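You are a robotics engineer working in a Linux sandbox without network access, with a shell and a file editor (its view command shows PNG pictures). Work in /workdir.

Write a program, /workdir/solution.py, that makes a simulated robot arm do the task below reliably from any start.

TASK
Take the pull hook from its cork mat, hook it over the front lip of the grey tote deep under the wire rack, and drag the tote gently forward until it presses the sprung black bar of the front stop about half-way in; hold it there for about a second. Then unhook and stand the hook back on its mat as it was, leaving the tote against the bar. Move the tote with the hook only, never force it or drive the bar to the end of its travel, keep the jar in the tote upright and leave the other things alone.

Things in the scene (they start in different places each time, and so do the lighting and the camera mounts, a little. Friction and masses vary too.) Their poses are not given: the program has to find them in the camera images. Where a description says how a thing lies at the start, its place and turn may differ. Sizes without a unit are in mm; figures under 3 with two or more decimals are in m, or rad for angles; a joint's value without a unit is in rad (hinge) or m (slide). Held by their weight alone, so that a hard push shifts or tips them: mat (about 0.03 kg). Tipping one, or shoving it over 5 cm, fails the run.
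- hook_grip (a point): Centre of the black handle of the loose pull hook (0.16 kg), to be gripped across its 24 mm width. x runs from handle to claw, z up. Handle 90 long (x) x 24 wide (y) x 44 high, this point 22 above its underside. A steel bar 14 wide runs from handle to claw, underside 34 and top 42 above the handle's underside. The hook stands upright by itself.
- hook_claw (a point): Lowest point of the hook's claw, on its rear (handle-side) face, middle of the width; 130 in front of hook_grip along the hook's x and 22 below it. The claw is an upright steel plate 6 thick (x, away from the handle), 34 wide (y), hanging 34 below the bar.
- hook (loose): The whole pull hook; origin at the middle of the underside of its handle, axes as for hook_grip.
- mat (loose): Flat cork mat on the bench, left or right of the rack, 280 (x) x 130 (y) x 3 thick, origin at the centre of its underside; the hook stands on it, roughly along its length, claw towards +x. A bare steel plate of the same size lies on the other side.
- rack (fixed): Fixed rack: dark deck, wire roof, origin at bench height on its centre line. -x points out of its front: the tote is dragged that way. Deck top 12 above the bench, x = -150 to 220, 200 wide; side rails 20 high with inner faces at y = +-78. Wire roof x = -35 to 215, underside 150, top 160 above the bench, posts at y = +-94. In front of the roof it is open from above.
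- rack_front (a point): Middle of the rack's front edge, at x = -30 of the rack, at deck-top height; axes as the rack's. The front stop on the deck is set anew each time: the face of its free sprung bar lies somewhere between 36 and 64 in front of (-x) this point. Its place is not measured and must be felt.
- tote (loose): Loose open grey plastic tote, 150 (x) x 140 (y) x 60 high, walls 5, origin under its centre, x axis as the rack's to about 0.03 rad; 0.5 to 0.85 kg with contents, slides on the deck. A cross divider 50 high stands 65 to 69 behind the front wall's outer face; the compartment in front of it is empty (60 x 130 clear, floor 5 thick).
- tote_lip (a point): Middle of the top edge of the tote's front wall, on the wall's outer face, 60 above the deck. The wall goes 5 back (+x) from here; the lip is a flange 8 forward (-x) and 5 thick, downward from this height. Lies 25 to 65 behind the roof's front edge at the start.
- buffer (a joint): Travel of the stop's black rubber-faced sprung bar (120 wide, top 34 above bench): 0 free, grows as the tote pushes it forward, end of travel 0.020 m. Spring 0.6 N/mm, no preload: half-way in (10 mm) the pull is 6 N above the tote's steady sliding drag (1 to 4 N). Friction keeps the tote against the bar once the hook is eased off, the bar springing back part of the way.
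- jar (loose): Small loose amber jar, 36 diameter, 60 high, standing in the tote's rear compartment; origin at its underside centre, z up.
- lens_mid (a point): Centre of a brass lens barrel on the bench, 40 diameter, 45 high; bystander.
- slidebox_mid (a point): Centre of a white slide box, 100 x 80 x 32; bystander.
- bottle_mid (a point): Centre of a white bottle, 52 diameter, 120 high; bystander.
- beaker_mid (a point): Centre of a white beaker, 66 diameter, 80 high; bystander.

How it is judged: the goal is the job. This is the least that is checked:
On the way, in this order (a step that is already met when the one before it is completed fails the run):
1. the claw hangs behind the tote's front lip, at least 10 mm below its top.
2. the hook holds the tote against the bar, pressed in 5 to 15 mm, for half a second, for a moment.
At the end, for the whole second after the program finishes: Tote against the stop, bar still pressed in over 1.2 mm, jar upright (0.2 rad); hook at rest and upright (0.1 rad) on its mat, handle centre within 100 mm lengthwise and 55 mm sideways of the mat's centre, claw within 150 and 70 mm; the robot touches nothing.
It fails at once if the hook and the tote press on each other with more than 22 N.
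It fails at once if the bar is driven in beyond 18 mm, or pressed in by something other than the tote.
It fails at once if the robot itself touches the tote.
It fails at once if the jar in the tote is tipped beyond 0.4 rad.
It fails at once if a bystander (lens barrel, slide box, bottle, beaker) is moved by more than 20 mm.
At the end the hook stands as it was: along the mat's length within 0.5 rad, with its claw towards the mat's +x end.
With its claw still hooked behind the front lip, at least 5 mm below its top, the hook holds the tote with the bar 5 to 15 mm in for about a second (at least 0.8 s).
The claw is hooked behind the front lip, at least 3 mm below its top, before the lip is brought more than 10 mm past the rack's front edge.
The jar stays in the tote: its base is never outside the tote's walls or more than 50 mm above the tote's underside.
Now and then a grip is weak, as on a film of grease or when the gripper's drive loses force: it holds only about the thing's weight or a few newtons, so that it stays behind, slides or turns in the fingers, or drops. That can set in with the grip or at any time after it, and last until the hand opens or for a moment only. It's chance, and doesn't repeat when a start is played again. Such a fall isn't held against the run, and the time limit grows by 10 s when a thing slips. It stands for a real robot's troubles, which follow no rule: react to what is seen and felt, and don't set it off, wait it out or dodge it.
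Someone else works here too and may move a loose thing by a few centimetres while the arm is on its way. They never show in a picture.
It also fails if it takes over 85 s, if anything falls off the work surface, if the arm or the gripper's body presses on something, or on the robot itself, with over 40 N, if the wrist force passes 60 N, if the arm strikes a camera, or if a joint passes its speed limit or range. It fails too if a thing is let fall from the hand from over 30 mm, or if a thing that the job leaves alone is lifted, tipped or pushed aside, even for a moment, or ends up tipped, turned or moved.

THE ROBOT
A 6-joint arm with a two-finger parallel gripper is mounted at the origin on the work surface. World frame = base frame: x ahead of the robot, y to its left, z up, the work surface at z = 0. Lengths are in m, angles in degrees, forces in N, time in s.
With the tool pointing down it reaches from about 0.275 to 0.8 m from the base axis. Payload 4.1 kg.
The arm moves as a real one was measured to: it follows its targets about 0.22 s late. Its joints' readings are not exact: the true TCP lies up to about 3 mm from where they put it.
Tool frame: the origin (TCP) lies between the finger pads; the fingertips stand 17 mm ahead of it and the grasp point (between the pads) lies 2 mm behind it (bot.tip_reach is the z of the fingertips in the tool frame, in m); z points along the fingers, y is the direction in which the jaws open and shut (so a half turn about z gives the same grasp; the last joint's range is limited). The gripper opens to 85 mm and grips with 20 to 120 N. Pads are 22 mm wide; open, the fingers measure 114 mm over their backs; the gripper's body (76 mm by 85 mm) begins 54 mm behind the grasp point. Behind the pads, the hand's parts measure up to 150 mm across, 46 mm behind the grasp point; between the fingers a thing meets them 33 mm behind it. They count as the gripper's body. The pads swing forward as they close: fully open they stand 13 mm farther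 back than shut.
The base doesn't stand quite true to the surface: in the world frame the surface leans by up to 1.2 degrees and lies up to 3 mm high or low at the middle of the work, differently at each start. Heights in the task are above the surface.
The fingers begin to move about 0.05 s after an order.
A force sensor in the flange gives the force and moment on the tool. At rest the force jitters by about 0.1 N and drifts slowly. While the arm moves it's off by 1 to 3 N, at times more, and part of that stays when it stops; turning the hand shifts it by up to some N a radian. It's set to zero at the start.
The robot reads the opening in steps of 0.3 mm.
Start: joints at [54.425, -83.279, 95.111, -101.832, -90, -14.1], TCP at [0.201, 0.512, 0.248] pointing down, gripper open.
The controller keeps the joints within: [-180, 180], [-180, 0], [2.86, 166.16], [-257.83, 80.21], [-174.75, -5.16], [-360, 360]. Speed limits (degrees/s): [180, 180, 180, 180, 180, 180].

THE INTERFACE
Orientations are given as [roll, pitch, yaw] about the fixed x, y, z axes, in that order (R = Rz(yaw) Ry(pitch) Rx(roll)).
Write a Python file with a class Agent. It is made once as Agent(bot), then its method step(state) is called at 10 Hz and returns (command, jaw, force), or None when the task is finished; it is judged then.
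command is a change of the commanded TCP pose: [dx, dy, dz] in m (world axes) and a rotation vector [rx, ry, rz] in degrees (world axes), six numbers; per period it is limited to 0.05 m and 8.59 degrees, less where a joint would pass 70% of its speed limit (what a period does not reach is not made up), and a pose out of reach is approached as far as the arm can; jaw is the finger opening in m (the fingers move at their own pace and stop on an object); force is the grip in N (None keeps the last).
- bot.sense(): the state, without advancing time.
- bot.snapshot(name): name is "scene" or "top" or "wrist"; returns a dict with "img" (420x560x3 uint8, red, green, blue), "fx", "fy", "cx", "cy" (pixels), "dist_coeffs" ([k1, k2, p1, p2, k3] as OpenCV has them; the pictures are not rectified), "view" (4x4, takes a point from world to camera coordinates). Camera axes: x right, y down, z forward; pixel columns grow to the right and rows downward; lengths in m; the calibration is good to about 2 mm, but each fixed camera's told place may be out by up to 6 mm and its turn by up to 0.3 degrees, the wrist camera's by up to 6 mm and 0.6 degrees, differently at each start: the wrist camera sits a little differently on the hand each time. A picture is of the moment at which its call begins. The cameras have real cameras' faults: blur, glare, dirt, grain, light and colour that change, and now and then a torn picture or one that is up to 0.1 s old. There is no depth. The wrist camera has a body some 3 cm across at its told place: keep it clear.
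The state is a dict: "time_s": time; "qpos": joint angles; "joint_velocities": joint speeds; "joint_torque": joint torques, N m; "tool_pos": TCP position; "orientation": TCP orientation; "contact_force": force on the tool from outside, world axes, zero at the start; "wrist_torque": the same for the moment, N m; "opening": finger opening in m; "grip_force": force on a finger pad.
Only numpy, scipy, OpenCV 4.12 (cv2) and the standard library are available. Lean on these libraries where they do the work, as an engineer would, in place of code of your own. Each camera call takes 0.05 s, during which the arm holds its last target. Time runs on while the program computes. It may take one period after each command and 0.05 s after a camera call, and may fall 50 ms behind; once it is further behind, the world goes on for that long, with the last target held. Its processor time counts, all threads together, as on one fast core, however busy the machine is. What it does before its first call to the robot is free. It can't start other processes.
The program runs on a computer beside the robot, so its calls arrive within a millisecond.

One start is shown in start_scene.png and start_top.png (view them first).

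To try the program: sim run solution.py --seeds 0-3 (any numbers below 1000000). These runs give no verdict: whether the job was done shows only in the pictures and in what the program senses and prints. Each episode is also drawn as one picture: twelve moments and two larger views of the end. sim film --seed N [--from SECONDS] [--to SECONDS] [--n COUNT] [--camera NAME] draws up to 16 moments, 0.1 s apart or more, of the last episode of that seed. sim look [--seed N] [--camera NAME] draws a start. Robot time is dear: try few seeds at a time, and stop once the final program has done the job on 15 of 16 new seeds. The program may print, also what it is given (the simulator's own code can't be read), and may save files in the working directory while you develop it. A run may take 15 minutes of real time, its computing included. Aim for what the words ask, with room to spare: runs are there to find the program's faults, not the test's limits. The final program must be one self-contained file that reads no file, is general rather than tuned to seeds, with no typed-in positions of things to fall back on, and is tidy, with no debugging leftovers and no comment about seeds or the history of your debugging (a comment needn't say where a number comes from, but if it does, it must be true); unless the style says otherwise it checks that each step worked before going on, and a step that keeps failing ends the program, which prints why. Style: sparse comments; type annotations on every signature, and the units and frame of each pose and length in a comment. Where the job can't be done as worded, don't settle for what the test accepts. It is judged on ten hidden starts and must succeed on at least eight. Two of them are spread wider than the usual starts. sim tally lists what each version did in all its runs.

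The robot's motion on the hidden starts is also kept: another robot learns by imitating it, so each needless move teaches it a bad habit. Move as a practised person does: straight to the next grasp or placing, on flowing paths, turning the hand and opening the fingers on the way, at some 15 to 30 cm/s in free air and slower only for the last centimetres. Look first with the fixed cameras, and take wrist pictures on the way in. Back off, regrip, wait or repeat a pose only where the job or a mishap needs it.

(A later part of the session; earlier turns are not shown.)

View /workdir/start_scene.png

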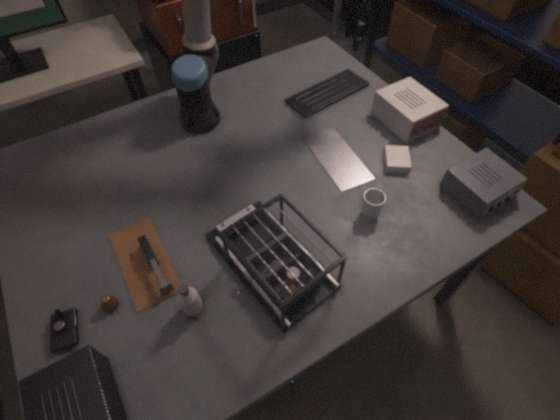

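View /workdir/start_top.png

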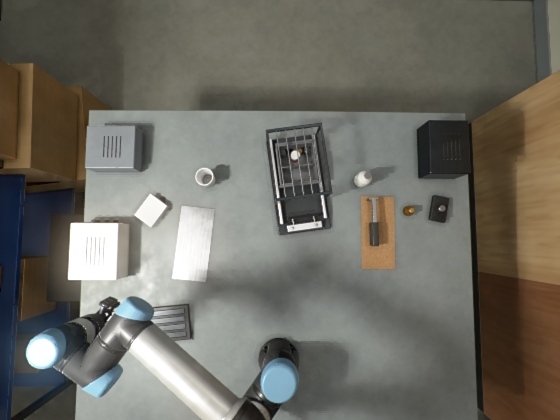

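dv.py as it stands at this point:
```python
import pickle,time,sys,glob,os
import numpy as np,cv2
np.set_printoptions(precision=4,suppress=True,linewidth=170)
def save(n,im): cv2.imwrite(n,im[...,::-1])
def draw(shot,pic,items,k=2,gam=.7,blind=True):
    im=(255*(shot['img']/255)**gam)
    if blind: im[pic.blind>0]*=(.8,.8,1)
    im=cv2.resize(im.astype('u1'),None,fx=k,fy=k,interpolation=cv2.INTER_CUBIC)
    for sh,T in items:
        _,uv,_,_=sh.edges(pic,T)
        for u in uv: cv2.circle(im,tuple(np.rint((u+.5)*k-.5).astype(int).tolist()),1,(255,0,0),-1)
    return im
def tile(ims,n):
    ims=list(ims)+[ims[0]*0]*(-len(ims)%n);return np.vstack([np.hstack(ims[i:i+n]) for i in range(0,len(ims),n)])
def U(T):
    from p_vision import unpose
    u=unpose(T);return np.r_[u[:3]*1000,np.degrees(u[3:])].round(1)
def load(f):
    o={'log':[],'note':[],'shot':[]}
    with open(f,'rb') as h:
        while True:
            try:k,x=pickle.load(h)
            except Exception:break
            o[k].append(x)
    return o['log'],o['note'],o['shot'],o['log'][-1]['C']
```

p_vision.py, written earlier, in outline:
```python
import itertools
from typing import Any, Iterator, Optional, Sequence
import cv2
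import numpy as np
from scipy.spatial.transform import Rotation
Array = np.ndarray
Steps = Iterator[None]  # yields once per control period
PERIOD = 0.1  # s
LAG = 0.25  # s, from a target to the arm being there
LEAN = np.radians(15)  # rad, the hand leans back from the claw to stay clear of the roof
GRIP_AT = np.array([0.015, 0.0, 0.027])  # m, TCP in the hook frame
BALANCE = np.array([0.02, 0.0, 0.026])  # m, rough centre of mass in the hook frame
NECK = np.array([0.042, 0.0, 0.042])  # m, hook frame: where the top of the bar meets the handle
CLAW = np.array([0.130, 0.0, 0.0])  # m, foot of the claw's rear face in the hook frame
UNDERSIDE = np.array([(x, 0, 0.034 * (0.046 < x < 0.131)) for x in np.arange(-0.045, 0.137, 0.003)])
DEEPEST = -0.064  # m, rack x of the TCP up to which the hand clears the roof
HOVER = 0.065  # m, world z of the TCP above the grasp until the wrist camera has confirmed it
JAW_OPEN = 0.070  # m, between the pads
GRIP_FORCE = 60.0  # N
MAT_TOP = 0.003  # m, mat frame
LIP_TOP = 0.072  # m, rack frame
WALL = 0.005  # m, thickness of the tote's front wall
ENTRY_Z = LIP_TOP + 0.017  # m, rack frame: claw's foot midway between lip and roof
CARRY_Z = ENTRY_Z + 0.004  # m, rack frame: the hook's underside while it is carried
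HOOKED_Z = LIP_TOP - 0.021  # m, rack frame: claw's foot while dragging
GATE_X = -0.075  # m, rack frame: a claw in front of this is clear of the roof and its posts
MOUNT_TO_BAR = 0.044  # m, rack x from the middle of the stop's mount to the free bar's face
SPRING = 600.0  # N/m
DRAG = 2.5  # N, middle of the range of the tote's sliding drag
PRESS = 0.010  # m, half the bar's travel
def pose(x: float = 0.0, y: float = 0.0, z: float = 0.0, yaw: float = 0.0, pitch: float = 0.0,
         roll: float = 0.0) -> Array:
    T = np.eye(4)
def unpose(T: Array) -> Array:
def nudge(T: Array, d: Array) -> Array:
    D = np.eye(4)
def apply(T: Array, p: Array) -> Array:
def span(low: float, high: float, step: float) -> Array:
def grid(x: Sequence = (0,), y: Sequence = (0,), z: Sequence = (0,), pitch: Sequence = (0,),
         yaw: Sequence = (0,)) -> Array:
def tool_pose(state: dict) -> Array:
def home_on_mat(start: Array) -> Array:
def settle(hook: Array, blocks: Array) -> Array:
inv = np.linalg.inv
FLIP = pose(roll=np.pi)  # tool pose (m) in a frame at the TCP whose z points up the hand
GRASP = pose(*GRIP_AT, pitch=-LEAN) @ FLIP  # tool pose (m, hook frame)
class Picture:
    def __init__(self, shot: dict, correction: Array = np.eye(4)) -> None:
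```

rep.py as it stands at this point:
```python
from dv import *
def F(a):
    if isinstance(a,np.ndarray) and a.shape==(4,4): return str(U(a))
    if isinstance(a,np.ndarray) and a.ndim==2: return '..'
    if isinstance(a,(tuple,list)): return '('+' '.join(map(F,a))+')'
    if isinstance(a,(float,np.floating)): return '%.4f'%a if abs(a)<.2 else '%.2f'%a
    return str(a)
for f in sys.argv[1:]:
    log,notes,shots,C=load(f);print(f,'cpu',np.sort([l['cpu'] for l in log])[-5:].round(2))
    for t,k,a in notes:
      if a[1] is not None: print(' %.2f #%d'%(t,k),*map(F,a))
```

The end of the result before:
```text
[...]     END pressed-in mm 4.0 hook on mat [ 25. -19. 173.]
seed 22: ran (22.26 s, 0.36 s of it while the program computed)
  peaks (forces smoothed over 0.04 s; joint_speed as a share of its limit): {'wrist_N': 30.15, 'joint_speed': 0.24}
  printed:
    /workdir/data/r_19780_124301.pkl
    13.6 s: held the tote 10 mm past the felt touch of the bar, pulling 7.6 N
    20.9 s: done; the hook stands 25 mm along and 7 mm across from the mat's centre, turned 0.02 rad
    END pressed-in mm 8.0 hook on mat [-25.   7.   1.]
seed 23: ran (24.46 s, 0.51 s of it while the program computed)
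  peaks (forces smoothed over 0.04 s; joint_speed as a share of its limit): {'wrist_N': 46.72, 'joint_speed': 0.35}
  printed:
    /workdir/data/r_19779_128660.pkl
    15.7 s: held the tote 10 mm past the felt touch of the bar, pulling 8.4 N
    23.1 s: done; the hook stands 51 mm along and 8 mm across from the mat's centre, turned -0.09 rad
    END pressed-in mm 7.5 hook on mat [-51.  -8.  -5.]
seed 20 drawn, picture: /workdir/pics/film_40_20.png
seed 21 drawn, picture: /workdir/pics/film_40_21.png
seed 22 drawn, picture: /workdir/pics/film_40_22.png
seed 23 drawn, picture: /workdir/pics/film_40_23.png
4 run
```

```bash
cd /workdir && export OPENBLAS_NUM_THREADS=1 && cat > pk.py <<'E'
from dv import *;from p_vision import *
for f in sys.argv[1:]:
    log,notes,shots,C=load(f);F=np.array([np.linalg.norm(l['contact_force']) for l in log]);k=F.argmax()
    print(f,'peak',F[k].round(1),log[k]['time_s'])
    for l in log[max(k-9,0):k+6]: print('  %.2f'%l['time_s'],'z %.1f cmd %.1f'%(l['tool_pos'][2]*1e3,l['q'][2]*1e3),l['contact_force'].round(1),l['wrist_torque'].round(2),round(l['opening']*1e3,1),l['jaw'],U(l['hook']))
E
python3 pk.py data/r_19780_124301.pkl data/r_19779_128660.pkl; python3 rep.py data/r_19780_124301.pkl data/r_19779_128660.pkl | cut -c1-160
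```

View /workdir/pics/film_40_23.png

```text
data/r_19780_124301.pkl peak 24.9 19.8083
  18.86 z 75.3 cmd 43.8 [-0.5  1.2 -2. ] [-0.04  0.51  0.03] 22.9 0.0 [463.8 347.   47.    8.5   0.4  -0.2]
  19.01 z 59.2 cmd 39.8 [-1.2  1.2 -1.1] [-0.05  0.53  0.04] 22.9 0.0 [463.6 347.   31.    8.4   0.4  -0.2]
  19.11 z 51.6 cmd 37.4 [ 0.2  0.7 -1.4] [-0.05  0.54  0.03] 22.9 0.0 [463.6 347.   23.4   8.4   0.4  -0.2]
  19.21 z 45.5 cmd 36.3 [-1.   1.5 -2.1] [-0.06  0.55  0.04] 22.9 0.0 [463.6 347.   17.3   8.4   0.4  -0.2]
  19.31 z 41.2 cmd 35.2 [-0.4  2.1 -1.8] [-0.05  0.53  0.05] 22.9 0.0 [463.5 347.   13.    8.5   0.4  -0.2]
  19.41 z 38.5 cmd 34.2 [-0.2  1.6 -1.8] [-0.04  0.52  0.04] 22.9 0.0 [463.5 347.   10.2   8.5   0.4  -0.2]
  19.51 z 36.7 cmd 33.1 [-0.6  1.3 -2. ] [-0.06  0.54  0.04] 22.9 0.0 [463.5 347.    8.4   8.5   0.4  -0.2]
  19.61 z 35.3 cmd 32.1 [ 0.3  1.3 -1.6] [-0.05  0.52  0.02] 22.9 0.0 [463.6 347.    7.1   8.4   0.4  -0.2]
  19.71 z 34.2 cmd 31.0 [-0.4  1.4 -1.3] [-0.04  0.54  0.05] 22.9 0.0 [463.6 347.    5.9   8.5   0.4  -0.2]
  19.81 z 33.9 cmd 34.9 [-13.2  -4.4  20.6] [-1.39  2.34 -0.26] 22.9 0.07 [463.7 347.    1.1   8.5   0.3  -0.2]
  19.91 z 33.0 cmd 34.9 [-0.8  1.  -0.5] [-0.06  0.46  0.03] 29.0 0.07 [463.7 347.    1.1   8.5   0.3  -0.2]
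  20.01 z 33.1 cmd 35.8 [-0.9  0.6  0. ] [-0.03  0.42  0.03] 43.8 0.07 [463.7 347.    1.1   8.5   0.3  -0.2]
  20.11 z 34.1 cmd 41.2 [-0.8  1.1 -0.2] [-0.04  0.43  0.05] 58.7 0.07 [463.7 347.    1.1   8.5   0.3  -0.2]
  20.21 z 35.0 cmd 53.3 [-0.2  1.1 -0.3] [-0.05  0.43  0.03] 69.8 0.07 [463.7 347.    1.1   8.5   0.3  -0.2]
  20.31 z 37.9 cmd 69.9 [-1.1  1.4 -1.2] [-0.04  0.45  0.05] 70.1 0.07 [463.7 347.    1.1   8.5   0.3  -0.2]
data/r_19779_128660.pkl peak 44.6 22.0083
  21.11 z 64.4 cmd 46.3 [-1.8 -4.4 -0.7] [0.08 0.54 0.05] 23.2 0.0 [ 381.4 -365.5   37.    -1.4   -0.2   -0.4]
  21.21 z 57.2 cmd 44.6 [-2.1 -5.2 -1.1] [0.09 0.54 0.06] 23.2 0.0 [ 381.4 -365.5   29.8   -1.4   -0.2   -0.4]
  21.31 z 51.7 cmd 43.5 [-1.9 -5.3 -0.5] [0.09 0.53 0.04] 23.2 0.0 [ 381.4 -365.5   24.3   -1.4   -0.2   -0.4]
  21.41 z 47.9 cmd 42.5 [-1.7 -5.2 -1. ] [0.08 0.55 0.05] 23.2 0.0 [ 381.3 -365.4   20.5   -1.4   -0.2   -0.4]
  21.51 z 45.5 cmd 41.4 [-1.4 -4.5 -0.2] [0.1  0.53 0.06] 23.2 0.0 [ 381.3 -365.4   18.1   -1.4   -0.2   -0.4]
  21.61 z 43.8 cmd 40.4 [-2.  -5.4 -0.3] [0.09 0.52 0.04] 23.2 0.0 [ 381.3 -365.4   16.4   -1.4   -0.2   -0.4]
  21.71 z 42.6 cmd 39.3 [-1.9 -5.2 -0.4] [0.09 0.53 0.04] 23.2 0.0 [ 381.3 -365.4   15.2   -1.4   -0.2   -0.4]
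  21.81 z 41.4 cmd 38.3 [-1.5 -5.  -1. ] [0.08 0.53 0.05] 23.2 0.0 [ 381.3 -365.4   14.    -1.4   -0.2   -0.4]
  21.91 z 40.3 cmd 38.3 [-1.9 -5.2  0.1] [0.08 0.5  0.05] 23.2 0.0 [ 381.3 -365.4   12.9   -1.4   -0.2   -0.4]
  22.01 z 40.1 cmd 41.1 [-20.9  13.2  37.1] [4.67 2.89 1.23] 23.2 0.07 [ 381.4 -365.5   10.3   -1.4   -0.3   -0.4]
  22.11 z 39.5 cmd 41.1 [-2.  -5.3  0.6] [0.11 0.46 0.06] 29.0 0.07 [ 381.4 -365.5   10.3   -1.4   -0.3   -0.4]
  22.21 z 39.6 cmd 41.9 [-2.7 -5.2  1.1] [0.08 0.42 0.07] 43.8 0.07 [ 381.4 -365.5   10.3   -1.4   -0.3   -0.4]
  22.31 z 40.4 cmd 47.4 [-2.4 -4.4  0.7] [0.05 0.42 0.07] 58.7 0.07 [ 381.4 -365.5   10.3   -1.4   -0.3   -0.4]
  22.41 z 41.3 cmd 59.4 [-1.9 -4.2 -0.2] [0.06 0.42 0.06] 69.8 0.07 [ 381.4 -365.5   10.3   -1.4   -0.3   -0.4]
  22.51 z 44.1 cmd 76.1 [-2.4 -4.9 -0.2] [0.07 0.45 0.05] 70.1 0.07 [ 381.4 -365.5   10.3   -1.4   -0.3   -0.4]
data/r_19780_124301.pkl cpu [0.08 0.09 0.1  0.11 0.75]
 0.00 #0 cal [-1.9  0.5  1.8  0.  -0.  -0. ] 0.83
 0.00 #1 survey [488.8 341.4   0.    6.8   0.    0. ] [481.2 347.2   3.    7.9  -0.   -0. ] 0.93
 0.00 #1 rack [ 648.4 -135.1   -0.3    2.4    0.2    0.2] 0.84 -0.1235 4.00
 2.16 #2 mat [489.1 343.7  -1.4   7.3   0.1  -0.1] 0.90
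 2.16 #2 look [481.7 348.7   2.1   9.1   0.1  -0.1] 0.41
 2.51 #3 mat [489.3 343.5  -1.9   7.3   0.2  -0.1] 0.83
 2.51 #3 look [481.8 348.4   2.7   9.    0.2  -0.1] 0.39
 2.86 #4 mat [489.3 343.7  -1.9   7.4   0.3  -0.2] 0.84
 2.86 #4 look [482.  348.3   1.7   9.1   0.3  -0.2] 0.39
 3.11 #5 mat [489.3 343.7  -2.    7.4   0.3  -0.2] 0.84
 3.11 #5 look [482.  348.3   1.5   9.1   0.3  -0.2] 0.39
 4.36 #6 grip [-0.1 -0.  -0.4  0.   0.  -0. ] [ 0.2 -0.2 -1.3  0.3  0.1  0. ] 0.83
 6.81 #11 lip -0.0030 3.14
 7.36 #12 rackw [ 650.8 -131.9    0.1    2.9    0.2    0.2] 0.70
 7.36 #12 mount -0.1240 3.04
 7.71 #13 rackw [ 651.3 -131.7   -0.6    3.     0.2    0.4] 0.68
 7.71 #13 mount -0.1245 3.28
 7.96 #14 rackw [ 651.7 -131.7   -0.7    3.1    0.3    0.3] 0.68
 7.96 #14 mount -0.1245 2.93
 8.21 #15 rackw [ 651.5 -131.9   -0.9    3.     0.1    0.3] 0.70
 8.21 #15 mount -0.1240 2.07
 13.56 #28 felt .. 0.0750 0.0766 7.58
 15.31 #31 mat [488.6 341.9  -1.6   6.9   0.3  -0.2] 1.00
 17.71 #35 lip -0.0880 4.45
 18.06 #36 mat [489.2 343.9  -2.2   7.3   0.4  -0.3] 1.00
 18.41 #37 mat [489.4 343.9  -1.9   7.4   0.4  -0.3] 1.00
 20.91 #39 mat [489.4 343.8  -1.8   7.4   0.4  -0.3] 1.00
 20.91 #39 look [463.8 347.2   1.7   8.3   0.4  -0.3] 0.43
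data/r_19779_128660.pkl cpu [0.08 0.09 0.09 0.1  1.25]
 0.00 #0 cal [-0.3  0.3 -4.1  0.1 -0.  -0. ] 0.76
 0.00 #1 survey [ 430.3 -355.1    0.     3.7    0.     0. ] [ 381.3 -367.2    3.    -1.6   -0.     0. ] 0.93
 0.00 #1 rack [624.8  90.6   1.6  -6.9   0.   -0.2] 0.92 -0.1180 4.00
 4.11 #2 mat [ 429.5 -353.3    7.7    3.9   -0.    -0.2] 1.00
 4.11 #2 look [ 382.1 -362.9   13.    -2.7   -0.1   -0.2] 0.32
 4.46 #3 mat [ 430.1 -353.1    7.6    3.9   -0.1   -0.3] 1.00
 4.46 #3 look [ 382.5 -364.1   11.5   -2.1   -0.1   -0.3] 0.36
 4.81 #4 mat [ 430.2 -353.2    7.5    3.9   -0.2   -0.4] 1.00
 4.81 #4 look [ 382.8 -364.5   12.8   -2.    -0.2   -0.4] 0.33
 5.06 #5 mat [ 430.3 -353.2    7.4    3.9   -0.2   -0.4] 1.00
 5.06 #5 look [ 382.8 -364.3   11.1   -2.1   -0.3   -0.4] 0.32
 6.31 #6 grip [-0.1  0.  -0.4 -0.   0.   0. ] [ 1.1 -0.2 -0.3 -0.1  0.   0. ] 0.78
 8.66 #11 lip 0.0210 4.17
 9.21 #12 rackw [624.3  92.5   0.9  -6.8  -0.   -0.3] 0.70
 9.21 #12 mount -0.1185 3.66
 9.56 #13 rackw [624.6  92.6   1.3  -6.9  -0.   -0.3] 0.57
 9.56 #13 mount -0.1185 3.50
 9.81 #14 rackw [625.1  93.    1.9  -6.7   0.   -0.3] 0.68
 9.81 #14 mount -0.1190 3.33
 10.06 #15 rackw [624.5  93.1   2.5  -6.7  -0.2  -0.1] 0.60
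 10.06 #15 mount -0.1175 1.73
 15.66 #29 felt .. 0.0695 0.0701 8.37
 17.41 #32 mat [ 430.4 -353.6    6.     3.7   -0.2   -0.4] 1.00
 19.71 #36 lip -0.0820 3.95
 20.06 #37 mat [ 430.  -353.2    7.7    3.9   -0.2   -0.4] 1.00
 20.41 #38 mat [ 430.1 -353.3    7.7    3.9   -0.2   -0.5] 1.00
 23.11 #40 mat [ 430.3 -353.4    7.4    3.9   -0.3   -0.4] 1.00
 23.11 #40 look [ 380.  -365.2   11.2   -1.3   -0.3   -0.4] 0.27
```

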